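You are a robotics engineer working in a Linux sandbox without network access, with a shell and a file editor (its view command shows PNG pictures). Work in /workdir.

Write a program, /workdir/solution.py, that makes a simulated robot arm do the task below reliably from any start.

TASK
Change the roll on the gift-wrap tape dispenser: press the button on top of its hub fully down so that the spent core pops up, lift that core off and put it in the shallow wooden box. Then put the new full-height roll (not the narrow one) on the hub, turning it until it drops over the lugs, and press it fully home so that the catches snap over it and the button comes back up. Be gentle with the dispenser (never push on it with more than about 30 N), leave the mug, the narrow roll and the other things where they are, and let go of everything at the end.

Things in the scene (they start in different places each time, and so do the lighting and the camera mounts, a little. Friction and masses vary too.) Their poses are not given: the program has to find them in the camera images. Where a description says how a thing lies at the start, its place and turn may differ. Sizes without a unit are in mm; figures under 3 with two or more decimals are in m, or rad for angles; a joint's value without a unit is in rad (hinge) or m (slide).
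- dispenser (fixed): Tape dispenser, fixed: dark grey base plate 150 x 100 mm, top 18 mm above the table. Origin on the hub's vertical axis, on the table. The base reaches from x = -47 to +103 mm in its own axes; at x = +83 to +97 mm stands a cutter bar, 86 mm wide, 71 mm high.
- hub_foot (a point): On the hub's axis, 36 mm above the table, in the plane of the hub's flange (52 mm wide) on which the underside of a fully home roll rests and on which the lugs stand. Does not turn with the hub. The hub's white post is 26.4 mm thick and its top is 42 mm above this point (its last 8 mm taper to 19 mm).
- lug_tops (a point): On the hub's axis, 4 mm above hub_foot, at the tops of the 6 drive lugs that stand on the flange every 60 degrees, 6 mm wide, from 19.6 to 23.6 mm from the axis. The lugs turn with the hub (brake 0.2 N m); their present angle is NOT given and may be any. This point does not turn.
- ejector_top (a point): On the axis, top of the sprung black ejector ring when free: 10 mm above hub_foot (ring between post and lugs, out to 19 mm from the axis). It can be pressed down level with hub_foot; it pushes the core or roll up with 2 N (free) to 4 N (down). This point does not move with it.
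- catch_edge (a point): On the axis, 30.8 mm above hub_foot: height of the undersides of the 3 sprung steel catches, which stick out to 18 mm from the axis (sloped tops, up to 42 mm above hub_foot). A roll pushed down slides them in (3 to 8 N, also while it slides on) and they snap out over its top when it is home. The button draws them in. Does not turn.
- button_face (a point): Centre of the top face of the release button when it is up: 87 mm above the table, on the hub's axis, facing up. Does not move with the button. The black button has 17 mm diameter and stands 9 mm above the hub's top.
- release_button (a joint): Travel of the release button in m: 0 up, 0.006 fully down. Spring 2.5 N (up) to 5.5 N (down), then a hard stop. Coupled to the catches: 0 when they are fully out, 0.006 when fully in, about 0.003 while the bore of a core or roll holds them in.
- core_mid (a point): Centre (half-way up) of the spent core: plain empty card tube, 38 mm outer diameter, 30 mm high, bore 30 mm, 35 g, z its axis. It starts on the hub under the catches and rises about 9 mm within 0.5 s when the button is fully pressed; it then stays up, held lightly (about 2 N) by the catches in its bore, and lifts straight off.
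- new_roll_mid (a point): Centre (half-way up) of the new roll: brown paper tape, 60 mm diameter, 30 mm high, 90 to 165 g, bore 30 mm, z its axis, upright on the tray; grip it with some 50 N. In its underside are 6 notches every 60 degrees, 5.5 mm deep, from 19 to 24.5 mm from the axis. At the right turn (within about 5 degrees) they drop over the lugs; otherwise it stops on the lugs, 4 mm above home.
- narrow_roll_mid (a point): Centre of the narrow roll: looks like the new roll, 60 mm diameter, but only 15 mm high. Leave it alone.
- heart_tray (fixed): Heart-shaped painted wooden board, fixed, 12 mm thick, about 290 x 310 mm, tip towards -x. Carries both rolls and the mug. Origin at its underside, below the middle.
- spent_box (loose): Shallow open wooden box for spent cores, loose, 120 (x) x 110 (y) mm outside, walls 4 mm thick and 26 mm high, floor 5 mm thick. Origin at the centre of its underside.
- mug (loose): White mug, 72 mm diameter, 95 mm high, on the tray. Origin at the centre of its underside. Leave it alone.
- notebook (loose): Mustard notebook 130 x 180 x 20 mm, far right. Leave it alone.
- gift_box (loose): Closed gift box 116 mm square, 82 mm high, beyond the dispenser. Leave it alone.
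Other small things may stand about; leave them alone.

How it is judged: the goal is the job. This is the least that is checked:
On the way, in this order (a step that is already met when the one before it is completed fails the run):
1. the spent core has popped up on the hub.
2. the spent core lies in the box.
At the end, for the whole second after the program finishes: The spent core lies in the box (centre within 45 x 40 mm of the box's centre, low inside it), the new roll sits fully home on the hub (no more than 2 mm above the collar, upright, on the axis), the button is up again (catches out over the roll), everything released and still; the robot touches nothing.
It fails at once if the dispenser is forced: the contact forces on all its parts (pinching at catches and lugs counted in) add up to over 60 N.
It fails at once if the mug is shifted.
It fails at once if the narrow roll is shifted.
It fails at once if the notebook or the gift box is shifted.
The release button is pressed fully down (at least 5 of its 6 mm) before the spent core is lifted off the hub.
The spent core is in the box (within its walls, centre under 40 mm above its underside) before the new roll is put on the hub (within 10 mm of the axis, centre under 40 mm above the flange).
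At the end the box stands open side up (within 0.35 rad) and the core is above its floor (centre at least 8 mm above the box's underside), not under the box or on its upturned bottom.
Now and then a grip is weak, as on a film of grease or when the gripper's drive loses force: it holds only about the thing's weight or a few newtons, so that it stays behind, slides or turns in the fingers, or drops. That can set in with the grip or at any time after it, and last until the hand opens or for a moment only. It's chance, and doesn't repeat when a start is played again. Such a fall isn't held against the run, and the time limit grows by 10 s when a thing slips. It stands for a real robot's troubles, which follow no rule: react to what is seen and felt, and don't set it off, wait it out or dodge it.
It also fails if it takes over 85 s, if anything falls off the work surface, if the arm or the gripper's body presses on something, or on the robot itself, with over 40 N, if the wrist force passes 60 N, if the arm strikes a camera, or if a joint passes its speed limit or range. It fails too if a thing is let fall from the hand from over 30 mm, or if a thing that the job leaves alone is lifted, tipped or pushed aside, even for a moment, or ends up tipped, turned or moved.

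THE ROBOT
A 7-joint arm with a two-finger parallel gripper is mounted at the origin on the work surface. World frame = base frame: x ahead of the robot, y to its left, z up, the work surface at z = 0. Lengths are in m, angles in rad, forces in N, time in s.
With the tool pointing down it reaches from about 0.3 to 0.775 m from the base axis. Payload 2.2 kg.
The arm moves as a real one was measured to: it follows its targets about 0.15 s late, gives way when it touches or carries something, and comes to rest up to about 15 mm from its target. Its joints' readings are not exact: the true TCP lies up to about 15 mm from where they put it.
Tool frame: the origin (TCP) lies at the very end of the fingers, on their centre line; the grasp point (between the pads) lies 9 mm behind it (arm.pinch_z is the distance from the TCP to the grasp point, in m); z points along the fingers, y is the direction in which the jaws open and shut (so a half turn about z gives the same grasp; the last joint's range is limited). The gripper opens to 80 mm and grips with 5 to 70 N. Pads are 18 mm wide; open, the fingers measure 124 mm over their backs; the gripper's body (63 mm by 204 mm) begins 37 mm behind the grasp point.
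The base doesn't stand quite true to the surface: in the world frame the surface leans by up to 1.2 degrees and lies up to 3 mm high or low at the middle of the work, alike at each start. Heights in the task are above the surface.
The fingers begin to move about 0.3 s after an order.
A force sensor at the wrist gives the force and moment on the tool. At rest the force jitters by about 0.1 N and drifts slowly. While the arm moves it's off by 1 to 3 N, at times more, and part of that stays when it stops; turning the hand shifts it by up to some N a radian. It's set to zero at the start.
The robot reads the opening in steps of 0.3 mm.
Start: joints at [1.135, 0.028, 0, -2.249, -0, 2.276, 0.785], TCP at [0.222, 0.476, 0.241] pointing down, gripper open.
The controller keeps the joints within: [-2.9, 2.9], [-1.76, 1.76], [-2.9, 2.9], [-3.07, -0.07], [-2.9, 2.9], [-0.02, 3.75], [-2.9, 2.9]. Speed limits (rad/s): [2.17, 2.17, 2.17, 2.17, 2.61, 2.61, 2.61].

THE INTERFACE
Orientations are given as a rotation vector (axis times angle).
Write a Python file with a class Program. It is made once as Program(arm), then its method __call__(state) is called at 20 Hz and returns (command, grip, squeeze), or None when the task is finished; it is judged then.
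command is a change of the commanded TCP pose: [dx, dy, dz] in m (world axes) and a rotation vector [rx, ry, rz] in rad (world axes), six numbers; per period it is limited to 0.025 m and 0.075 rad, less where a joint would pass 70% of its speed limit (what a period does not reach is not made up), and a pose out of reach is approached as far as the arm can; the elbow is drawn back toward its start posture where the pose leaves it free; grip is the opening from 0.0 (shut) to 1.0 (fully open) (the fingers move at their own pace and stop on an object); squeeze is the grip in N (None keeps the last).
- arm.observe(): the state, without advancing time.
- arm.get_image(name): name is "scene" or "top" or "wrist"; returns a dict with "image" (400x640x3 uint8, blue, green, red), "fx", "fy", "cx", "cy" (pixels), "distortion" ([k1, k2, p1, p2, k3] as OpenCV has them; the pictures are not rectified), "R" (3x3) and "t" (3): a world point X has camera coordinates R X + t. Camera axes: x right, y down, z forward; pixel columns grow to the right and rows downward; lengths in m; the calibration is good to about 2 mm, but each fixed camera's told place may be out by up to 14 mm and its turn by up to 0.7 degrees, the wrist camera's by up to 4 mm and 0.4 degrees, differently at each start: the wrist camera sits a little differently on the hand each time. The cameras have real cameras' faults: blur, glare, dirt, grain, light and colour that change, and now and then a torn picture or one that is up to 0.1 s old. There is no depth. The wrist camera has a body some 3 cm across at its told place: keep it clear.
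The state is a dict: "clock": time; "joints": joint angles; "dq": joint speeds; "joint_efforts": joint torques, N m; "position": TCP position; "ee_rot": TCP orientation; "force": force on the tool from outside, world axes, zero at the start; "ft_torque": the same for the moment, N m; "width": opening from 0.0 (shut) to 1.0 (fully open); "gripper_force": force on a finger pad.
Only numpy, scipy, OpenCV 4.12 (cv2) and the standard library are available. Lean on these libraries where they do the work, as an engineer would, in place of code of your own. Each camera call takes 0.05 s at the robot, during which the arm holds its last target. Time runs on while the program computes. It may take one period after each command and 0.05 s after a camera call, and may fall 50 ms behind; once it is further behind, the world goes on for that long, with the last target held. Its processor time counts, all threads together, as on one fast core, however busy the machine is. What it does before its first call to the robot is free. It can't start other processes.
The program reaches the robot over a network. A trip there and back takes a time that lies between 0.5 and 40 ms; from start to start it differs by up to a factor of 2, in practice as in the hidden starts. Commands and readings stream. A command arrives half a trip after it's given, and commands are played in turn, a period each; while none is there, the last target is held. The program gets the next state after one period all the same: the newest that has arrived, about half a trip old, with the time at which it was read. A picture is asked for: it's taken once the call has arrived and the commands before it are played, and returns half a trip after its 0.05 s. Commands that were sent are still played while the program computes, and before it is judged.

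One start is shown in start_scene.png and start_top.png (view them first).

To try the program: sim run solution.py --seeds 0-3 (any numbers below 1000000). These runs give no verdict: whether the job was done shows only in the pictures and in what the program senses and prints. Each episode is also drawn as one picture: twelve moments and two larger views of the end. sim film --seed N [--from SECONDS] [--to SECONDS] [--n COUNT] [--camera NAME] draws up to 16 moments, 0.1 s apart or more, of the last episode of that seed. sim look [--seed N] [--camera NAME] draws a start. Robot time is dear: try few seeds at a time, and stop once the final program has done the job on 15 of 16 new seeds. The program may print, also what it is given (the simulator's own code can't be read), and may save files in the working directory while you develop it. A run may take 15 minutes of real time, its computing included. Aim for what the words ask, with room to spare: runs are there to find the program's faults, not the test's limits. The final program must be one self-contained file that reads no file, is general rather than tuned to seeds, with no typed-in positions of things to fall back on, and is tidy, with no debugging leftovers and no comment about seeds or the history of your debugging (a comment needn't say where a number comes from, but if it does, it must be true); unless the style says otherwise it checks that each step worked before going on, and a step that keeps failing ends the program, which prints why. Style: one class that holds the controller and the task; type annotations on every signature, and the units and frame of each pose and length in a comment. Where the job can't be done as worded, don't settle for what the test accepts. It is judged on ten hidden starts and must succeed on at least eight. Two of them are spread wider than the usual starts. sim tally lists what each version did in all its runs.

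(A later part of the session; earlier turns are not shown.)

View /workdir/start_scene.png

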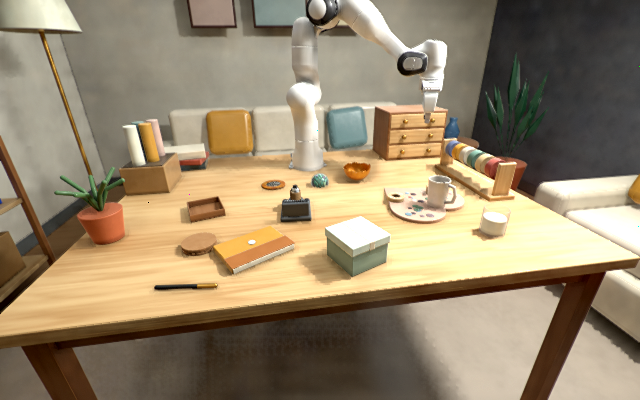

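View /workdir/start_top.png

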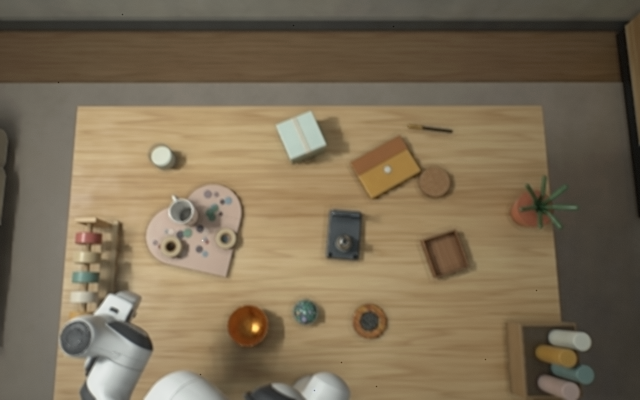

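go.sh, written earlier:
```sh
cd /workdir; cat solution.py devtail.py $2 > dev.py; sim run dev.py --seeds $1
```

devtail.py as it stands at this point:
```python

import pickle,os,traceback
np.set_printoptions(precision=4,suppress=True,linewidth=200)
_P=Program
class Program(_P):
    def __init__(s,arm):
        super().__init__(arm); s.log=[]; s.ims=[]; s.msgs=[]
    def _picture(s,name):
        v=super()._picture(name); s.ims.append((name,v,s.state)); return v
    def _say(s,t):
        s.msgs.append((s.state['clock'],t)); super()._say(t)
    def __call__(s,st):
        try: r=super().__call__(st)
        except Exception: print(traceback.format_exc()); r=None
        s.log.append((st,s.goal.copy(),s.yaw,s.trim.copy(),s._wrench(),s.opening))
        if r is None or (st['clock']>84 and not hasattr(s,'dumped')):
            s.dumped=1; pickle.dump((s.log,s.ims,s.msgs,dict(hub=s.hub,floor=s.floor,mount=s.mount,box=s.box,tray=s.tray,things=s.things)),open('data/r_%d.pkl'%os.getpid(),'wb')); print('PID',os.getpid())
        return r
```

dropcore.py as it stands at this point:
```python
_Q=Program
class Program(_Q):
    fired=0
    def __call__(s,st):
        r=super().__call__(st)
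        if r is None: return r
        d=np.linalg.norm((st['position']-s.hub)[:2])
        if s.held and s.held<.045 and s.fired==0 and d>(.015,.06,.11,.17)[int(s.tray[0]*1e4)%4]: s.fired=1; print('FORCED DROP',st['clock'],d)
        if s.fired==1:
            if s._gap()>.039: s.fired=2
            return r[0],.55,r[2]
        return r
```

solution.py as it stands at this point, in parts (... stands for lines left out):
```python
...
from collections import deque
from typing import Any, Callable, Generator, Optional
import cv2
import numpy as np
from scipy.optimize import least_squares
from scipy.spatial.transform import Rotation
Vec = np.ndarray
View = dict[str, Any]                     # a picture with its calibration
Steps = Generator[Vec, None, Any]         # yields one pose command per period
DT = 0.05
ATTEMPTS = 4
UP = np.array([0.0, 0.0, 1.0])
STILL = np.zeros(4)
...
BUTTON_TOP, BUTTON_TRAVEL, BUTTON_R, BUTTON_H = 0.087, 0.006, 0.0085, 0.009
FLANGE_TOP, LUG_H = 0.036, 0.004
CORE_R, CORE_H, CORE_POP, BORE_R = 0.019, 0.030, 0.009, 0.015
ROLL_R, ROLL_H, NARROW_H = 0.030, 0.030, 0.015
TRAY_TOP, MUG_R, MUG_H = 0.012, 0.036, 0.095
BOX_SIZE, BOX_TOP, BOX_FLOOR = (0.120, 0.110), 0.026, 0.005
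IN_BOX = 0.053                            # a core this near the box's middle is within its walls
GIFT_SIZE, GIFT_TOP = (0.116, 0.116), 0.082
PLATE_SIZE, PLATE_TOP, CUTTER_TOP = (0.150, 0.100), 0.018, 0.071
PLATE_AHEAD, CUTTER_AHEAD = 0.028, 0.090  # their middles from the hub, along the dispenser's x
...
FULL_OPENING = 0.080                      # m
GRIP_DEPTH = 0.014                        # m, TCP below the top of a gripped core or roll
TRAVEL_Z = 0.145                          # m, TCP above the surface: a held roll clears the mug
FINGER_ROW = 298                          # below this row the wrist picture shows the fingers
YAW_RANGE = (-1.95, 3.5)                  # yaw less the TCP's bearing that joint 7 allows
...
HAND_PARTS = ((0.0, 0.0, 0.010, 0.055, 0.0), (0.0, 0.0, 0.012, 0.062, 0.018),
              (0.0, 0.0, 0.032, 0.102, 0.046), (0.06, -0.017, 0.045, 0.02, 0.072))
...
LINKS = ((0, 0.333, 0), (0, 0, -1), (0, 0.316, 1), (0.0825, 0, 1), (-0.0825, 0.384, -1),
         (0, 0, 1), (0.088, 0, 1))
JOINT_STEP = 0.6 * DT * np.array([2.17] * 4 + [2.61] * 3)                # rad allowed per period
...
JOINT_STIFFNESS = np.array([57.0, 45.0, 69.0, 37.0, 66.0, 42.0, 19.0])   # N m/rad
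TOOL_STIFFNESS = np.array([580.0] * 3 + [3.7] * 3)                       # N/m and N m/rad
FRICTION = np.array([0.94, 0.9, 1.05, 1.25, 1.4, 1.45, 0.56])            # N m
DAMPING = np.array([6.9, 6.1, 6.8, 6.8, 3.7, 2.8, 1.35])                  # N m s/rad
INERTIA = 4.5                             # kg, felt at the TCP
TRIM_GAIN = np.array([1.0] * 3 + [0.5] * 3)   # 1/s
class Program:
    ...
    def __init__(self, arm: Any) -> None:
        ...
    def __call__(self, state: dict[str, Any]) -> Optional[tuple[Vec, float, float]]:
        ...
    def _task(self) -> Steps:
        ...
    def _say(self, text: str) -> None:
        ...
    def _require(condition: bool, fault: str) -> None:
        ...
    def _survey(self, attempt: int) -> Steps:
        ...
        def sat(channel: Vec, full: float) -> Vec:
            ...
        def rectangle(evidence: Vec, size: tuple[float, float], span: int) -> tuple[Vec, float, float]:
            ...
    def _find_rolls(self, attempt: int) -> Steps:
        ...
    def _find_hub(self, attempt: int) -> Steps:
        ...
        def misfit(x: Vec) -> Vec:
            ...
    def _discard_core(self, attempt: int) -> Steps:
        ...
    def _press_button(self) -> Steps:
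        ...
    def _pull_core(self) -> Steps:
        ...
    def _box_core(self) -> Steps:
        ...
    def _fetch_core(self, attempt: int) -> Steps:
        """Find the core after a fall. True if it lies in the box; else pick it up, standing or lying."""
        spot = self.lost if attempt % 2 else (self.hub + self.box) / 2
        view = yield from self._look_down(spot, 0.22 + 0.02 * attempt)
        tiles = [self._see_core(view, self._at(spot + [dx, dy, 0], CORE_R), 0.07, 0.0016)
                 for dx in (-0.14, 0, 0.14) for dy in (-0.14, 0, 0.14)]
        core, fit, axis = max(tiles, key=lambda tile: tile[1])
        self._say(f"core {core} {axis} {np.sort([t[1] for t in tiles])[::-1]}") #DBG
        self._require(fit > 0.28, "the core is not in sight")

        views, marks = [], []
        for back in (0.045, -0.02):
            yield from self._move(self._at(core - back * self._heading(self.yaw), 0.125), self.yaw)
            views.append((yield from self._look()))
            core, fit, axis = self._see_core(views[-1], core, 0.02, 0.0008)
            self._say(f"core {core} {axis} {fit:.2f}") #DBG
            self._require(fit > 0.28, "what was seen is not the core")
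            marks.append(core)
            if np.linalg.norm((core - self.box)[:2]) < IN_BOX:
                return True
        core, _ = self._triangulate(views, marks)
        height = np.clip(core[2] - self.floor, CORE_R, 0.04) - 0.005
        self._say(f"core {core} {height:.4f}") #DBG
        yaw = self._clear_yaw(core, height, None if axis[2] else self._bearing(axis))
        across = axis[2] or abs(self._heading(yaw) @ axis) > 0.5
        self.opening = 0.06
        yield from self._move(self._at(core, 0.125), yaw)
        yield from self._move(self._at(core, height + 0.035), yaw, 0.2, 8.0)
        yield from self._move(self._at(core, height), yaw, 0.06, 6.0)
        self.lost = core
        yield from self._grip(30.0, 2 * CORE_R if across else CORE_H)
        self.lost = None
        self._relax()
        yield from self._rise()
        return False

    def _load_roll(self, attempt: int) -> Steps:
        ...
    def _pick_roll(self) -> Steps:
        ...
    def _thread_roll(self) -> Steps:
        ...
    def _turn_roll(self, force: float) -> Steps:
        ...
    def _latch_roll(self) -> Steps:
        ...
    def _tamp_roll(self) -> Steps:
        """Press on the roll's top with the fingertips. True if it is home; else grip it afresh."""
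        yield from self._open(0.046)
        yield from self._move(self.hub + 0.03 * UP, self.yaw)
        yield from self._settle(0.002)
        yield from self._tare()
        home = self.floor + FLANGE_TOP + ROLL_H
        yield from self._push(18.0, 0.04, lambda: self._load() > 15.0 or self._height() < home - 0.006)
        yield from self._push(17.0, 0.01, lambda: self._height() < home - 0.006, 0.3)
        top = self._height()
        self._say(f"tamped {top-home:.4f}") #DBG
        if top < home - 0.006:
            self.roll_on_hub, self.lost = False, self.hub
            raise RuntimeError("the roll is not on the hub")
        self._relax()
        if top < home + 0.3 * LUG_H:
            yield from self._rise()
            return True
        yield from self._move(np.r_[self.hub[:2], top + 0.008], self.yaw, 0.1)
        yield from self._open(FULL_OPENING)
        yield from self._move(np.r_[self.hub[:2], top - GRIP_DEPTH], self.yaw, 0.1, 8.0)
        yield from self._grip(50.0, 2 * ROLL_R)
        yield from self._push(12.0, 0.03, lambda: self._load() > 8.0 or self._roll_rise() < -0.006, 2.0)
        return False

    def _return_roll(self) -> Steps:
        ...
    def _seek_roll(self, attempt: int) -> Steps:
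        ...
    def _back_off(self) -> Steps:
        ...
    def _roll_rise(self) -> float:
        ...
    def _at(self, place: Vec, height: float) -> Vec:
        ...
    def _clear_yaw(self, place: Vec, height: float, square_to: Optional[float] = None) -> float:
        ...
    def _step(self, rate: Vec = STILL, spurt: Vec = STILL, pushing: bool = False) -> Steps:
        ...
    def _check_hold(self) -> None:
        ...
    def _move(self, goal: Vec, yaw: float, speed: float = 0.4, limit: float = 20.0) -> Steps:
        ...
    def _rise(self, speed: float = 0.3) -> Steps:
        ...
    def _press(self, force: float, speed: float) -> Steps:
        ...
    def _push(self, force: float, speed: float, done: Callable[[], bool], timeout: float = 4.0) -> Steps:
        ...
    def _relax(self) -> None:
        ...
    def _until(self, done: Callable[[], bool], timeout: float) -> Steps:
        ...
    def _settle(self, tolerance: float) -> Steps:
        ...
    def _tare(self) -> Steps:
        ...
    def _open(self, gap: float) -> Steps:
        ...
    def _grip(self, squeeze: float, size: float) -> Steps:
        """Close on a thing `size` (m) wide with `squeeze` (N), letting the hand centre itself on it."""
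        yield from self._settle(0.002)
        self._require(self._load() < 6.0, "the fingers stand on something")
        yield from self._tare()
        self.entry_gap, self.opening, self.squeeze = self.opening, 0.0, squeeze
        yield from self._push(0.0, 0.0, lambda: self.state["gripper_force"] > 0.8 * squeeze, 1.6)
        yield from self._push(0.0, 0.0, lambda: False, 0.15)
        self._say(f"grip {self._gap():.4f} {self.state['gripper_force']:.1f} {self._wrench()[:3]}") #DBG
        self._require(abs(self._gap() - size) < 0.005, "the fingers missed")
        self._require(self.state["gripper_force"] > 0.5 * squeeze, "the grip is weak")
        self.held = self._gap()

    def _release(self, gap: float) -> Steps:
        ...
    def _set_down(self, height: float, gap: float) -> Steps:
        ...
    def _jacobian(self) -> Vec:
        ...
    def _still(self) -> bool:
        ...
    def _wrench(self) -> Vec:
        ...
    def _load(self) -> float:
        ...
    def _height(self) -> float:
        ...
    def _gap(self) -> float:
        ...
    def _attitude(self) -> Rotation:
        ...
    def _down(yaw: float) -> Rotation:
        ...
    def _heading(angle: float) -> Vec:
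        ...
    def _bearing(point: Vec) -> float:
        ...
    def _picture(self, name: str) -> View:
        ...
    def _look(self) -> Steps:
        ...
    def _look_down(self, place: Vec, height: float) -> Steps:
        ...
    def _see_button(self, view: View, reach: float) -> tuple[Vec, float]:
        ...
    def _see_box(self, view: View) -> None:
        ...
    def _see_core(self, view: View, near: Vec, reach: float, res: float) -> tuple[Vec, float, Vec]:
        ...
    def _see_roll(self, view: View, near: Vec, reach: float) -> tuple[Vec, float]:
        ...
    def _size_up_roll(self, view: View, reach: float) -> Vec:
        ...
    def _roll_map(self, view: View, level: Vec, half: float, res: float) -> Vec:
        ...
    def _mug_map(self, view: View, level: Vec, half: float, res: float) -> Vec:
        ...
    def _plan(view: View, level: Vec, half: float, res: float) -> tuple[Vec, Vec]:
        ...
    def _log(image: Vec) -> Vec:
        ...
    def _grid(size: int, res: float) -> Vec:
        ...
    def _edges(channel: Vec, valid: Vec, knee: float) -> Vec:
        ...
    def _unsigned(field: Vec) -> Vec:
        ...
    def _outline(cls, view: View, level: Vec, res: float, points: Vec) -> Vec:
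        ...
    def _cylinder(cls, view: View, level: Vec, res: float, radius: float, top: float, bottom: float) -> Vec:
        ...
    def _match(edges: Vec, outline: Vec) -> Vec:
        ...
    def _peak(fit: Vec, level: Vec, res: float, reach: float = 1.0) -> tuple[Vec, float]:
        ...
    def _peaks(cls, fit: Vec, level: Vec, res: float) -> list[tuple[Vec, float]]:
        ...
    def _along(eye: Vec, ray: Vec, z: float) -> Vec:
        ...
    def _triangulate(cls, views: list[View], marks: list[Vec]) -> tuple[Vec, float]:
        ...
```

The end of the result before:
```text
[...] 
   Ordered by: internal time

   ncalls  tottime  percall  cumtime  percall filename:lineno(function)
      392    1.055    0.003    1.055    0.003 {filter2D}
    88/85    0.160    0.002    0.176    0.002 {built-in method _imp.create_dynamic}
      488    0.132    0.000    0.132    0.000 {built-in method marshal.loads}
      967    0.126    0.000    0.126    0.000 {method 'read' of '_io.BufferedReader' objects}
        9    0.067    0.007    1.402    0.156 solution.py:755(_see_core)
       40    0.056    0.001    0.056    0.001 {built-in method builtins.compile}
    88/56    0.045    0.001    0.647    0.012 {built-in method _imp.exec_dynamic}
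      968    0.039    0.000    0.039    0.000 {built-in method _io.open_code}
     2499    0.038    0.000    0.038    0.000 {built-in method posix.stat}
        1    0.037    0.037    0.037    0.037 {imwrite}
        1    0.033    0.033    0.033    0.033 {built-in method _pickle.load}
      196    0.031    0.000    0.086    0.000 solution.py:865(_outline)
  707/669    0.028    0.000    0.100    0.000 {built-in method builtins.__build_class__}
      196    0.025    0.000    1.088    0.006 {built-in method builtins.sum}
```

```bash
cd /workdir; python3 - <<'E'
s=open('solution.py').read()
def rep(a,b):
    global s
    assert s.count(a)==1,(a,s.count(a)); s=s.replace(a,b)
rep('fit > 0.28, "the core is not in','fit > 0.3, "the core is not in');rep('fit > 0.28, "what was','fit > 0.33, "what was')
rep("self.hub + 0.03 * UP, self.yaw)","self.hub + 0.036 * UP, self.yaw)")
rep('''        yield from self._push(0.0, 0.0, lambda: self.state["gripper_force"] > 0.8 * squeeze, 1.6)
        yield from self._push(0.0, 0.0, lambda: False, 0.15)
''','''        yield from self._push(0.0, 0.0, lambda: self._gap() < size + 0.003, 1.2)
        yield from self._push(0.0, 0.0, lambda: False, 0.3)
''')
open('solution.py','w').write(s)
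E
cat > dropcore.py <<'E'
_Q=Program
class Program(_Q):
    fired=0; n=0
    def __call__(s,st):
        r=super().__call__(st)
        if r is None: return r
        if s.core_boxed:
            pickle.dump((s.log,s.ims,s.msgs,dict(hub=s.hub,floor=s.floor,mount=s.mount,box=s.box,tray=s.tray,things=s.things)),open('data/r_%d.pkl'%os.getpid(),'wb')); print('PID',os.getpid()); return None
        if s.held and s.held<.045 and s.fired==0 and st['position'][2]>s.floor+.135:
            s.n+=1
            if s.n>(2,4,6,8)[int(s.tray[1]*1e4)%4]: s.fired=1; print('FORCED DROP',st['clock'])
        if s.fired==1:
            s.n+=100
            if s.n>300: s.fired=2
            return r[0],.55,r[2]
        return r
E
time sh go.sh 10-13 dropcore.py | grep -v 'survey\|button\|mug\|  roll'
```

```text
seed 10: ran (45.93 s, 0.6 s of it while the program computed)
  peaks (forces smoothed over 0.04 s; joint_speed as a share of its limit): {'wrist_N': 15.64, 'joint_speed': 0.55}
  printed:
     10.0 s  hub [ 0.5394 -0.0849  0.0906  0.0025  0.0029] 0.04
     12.9 s  pressed 0.0031 0.0060 13.4
     16.3 s  grip 0.0366 30.0 [ 0.3702 -0.3673 -0.2584]
     18.0 s  room 0.0350 yaw 1.45
    FORCED DROP 18.3083
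     19.0 s  discard the core: it slipped out of the fingers
     21.3 s  core [ 0.5009 -0.2216  0.0257] [0. 0. 1.] [0.3364 0.3328 0.2769 0.2497 0.2161 0.1986 0.1915 0.1906 0.1518]
     23.0 s  core [ 0.5043 -0.2025  0.0257] [0.9659 0.2588 0.    ] 0.44
     24.1 s  core [ 0.4995 -0.1973  0.0257] [0.9659 0.2588 0.    ] 0.39
     24.1 s  core [ 0.5022 -0.203   0.0157] 0.0140
     24.1 s  room 0.0046 yaw 0.26
     28.6 s  grip 0.0375 1.3 [0.1451 0.2294 0.1045]
     28.6 s  discard the core: the grip is weak
     31.8 s  core [ 0.5013 -0.2073  0.0257] [0.9659 0.2588 0.    ] [0.4127 0.2775 0.2544 0.2523 0.2501 0.2075 0.1669 0.1626 0.1609]
     33.4 s  core [ 0.503  -0.204   0.0257] [0.9659 0.2588 0.    ] 0.50
     34.5 s  core [ 0.5009 -0.2037  0.0257] [0.9659 0.2588 0.    ] 0.52
     34.5 s  core [ 0.5037 -0.203   0.031 ] 0.0193
     34.5 s  room 0.0031 yaw 0.26
     38.0 s  grip 0.0363 30.0 [-0.0845  0.1118 -0.0702]
     39.0 s  room 0.0350 yaw 0.25
     40.2 s  box [ 0.4261 -0.302   0.0327] 0.66
     42.9 s  down 0.0025
     44.5 s  in box [-0.0029 -0.0004 -0.007 ] 0.46
     44.5 s  room 0.0201 yaw 2.79
    PID 21492
seed 11: ran (49.49 s, 0.71 s of it while the program computed)
  peaks (forces smoothed over 0.04 s; joint_speed as a share of its limit): {'wrist_N': 16.35, 'joint_speed': 0.56}
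  printed:
      9.9 s  hub [ 0.4688  0.0521  0.0919  0.0035 -0.001 ] 0.21
     12.8 s  pressed 0.0034 0.0062 12.0
     16.2 s  grip 0.0366 30.0 [ 0.4992  0.6487 -0.3329]
     17.9 s  room 0.0350 yaw 1.70
    FORCED DROP 17.9167
     18.6 s  discard the core: it slipped out of the fingers
     21.1 s  core [ 0.3618 -0.001   0.0272] [1. 0. 0.] [0.4025 0.3342 0.3199 0.3059 0.2658 0.2657 0.2348 0.1793 0.1431]
     23.3 s  core [ 0.3659 -0.0004  0.0272] [1. 0. 0.] 0.37
     24.3 s  core [ 0.3658 -0.0089  0.0272] [1. 0. 0.] 0.45
     24.3 s  core [0.3626 0.0038 0.0499] 0.0350
     24.3 s  room 0.0350 yaw 3.14
     29.1 s  grip 0.0064 4.6 [-0.6192 -0.2952  6.5719]
     29.1 s  discard the core: the fingers missed
     32.9 s  core [ 0.3677 -0.0011  0.0272] [1. 0. 0.] [0.5444 0.3059 0.2543 0.2495 0.1819 0.1712 0.1474 0.1448 0.1422]
     34.8 s  core [0.366  0.0039 0.0272] [1. 0. 0.] 0.51
     35.9 s  core [0.3668 0.0035 0.0272] [1. 0. 0.] 0.50
     35.9 s  core [0.3655 0.0035 0.0296] 0.0164
     35.9 s  room 0.0350 yaw 3.14
     39.5 s  grip 0.0366 30.0 [-0.0871 -0.0382  0.1904]
     40.5 s  room 0.0350 yaw 2.65
     43.5 s  box [ 0.4251 -0.4403  0.0342] 0.61
     46.5 s  down -0.0026
     48.1 s  in box [ 0.0037 -0.0016 -0.007 ] 0.51
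     48.1 s  room 0.0206 yaw 2.01
    PID 21493
seed 12: ran (36.85 s, 0.38 s of it while the program computed)
  peaks (forces smoothed over 0.04 s; joint_speed as a share of its limit): {'wrist_N': 16.53, 'joint_speed': 0.54}
  printed:
     10.1 s  hub [ 0.5557  0.0889  0.0947 -0.001   0.001 ] 0.07
     13.1 s  pressed 0.0002 0.0063 14.6
     16.5 s  grip 0.0366 30.0 [ 0.1266 -0.0923 -0.4975]
     18.2 s  room 0.0350 yaw 1.77
    FORCED DROP 18.5333
     19.2 s  discard the core: it slipped out of the fingers
     21.6 s  core [ 0.5737 -0.0561  0.027 ] [0.7071 0.7071 0.    ] [0.3212 0.3204 0.2837 0.2073 0.1717 0.168  0.1599 0.1567 0.1537]
     23.3 s  core [ 0.574  -0.0505  0.027 ] [0.7071 0.7071 0.    ] 0.45
     24.4 s  core [ 0.5731 -0.0522  0.027 ] [0.7071 0.7071 0.    ] 0.38
     24.4 s  core [ 0.5729 -0.0501  0.031 ] 0.0180
     24.4 s  room 0.0180 yaw 0.79
     28.6 s  grip 0.0366 29.4 [0.0302 0.012  0.0696]
     29.6 s  room 0.0350 yaw 0.77
     31.0 s  box [ 0.535  -0.2646  0.034 ] 0.55
     33.8 s  down 0.0003
     35.5 s  in box [ 0.0012 -0.0024 -0.007 ] 0.60
     35.5 s  room 0.0195 yaw 2.31
    PID 21495
seed 13: ran (40.85 s, 0.9 s of it while the program computed)
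  peaks (forces smoothed over 0.04 s; joint_speed as a share of its limit): {'wrist_N': 16.96, 'joint_speed': 0.57}
  printed:
     10.9 s  hub [ 0.4523  0.0083  0.0942  0.0001 -0.0017] 0.18
     13.9 s  pressed 0.0007 0.0061 11.9
     17.5 s  grip 0.0366 30.0 [ 0.3903 -0.0685 -0.2637]
     19.2 s  room 0.0350 yaw 1.61
    FORCED DROP 19.3417
     20.0 s  discard the core: it slipped out of the fingers
     22.5 s  core [0.7004 0.0411 0.027 ] [-0.2588  0.9659  0.    ] [0.3156 0.3092 0.3086 0.2917 0.2338 0.2239 0.1875 0.1776 0.1391]
     24.3 s  core [0.6859 0.0319 0.027 ] [1. 0. 0.] 0.06
     24.3 s  discard the core: what was seen is not the core
     26.4 s  core [ 0.599 -0.211  0.027] [0.2588 0.9659 0.    ] [0.3291 0.3082 0.3062 0.3037 0.2618 0.2371 0.1803 0.1657 0.1577]
     28.2 s  core [ 0.6042 -0.1988  0.027 ] [0.5   0.866 0.   ] 0.30
     28.2 s  discard the core: what was seen is not the core
     30.3 s  core [ 0.378  -0.0779  0.027 ] [0. 0. 1.] [0.342  0.3412 0.3325 0.3198 0.3159 0.2152 0.1965 0.1851 0.1669]
     32.5 s  core [ 0.3858 -0.0592  0.027 ] [-0.9659  0.2588  0.    ] 0.56
     33.6 s  core [ 0.385 -0.06   0.027] [-0.9659  0.2588  0.    ] 0.53
     33.6 s  core [ 0.3852 -0.0591  0.0287] 0.0158
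     33.6 s  room -0.0028 yaw 1.31
     37.3 s  grip 0.0140 26.3 [-0.1959 -0.1289 -0.4703]
     37.3 s  discard the core: the fingers missed
     39.5 s  stopping: could not discard the core
    PID 21494
seed 10 drawn, picture: /workdir/pics/film_20_10.png
seed 11 drawn, picture: /workdir/pics/film_20_11.png
seed 12 drawn, picture: /workdir/pics/film_20_12.png
seed 13 drawn, picture: /workdir/pics/film_20_13.png
4 run

real	3m33.953s
user	0m0.125s
sys	0m0.011s
```

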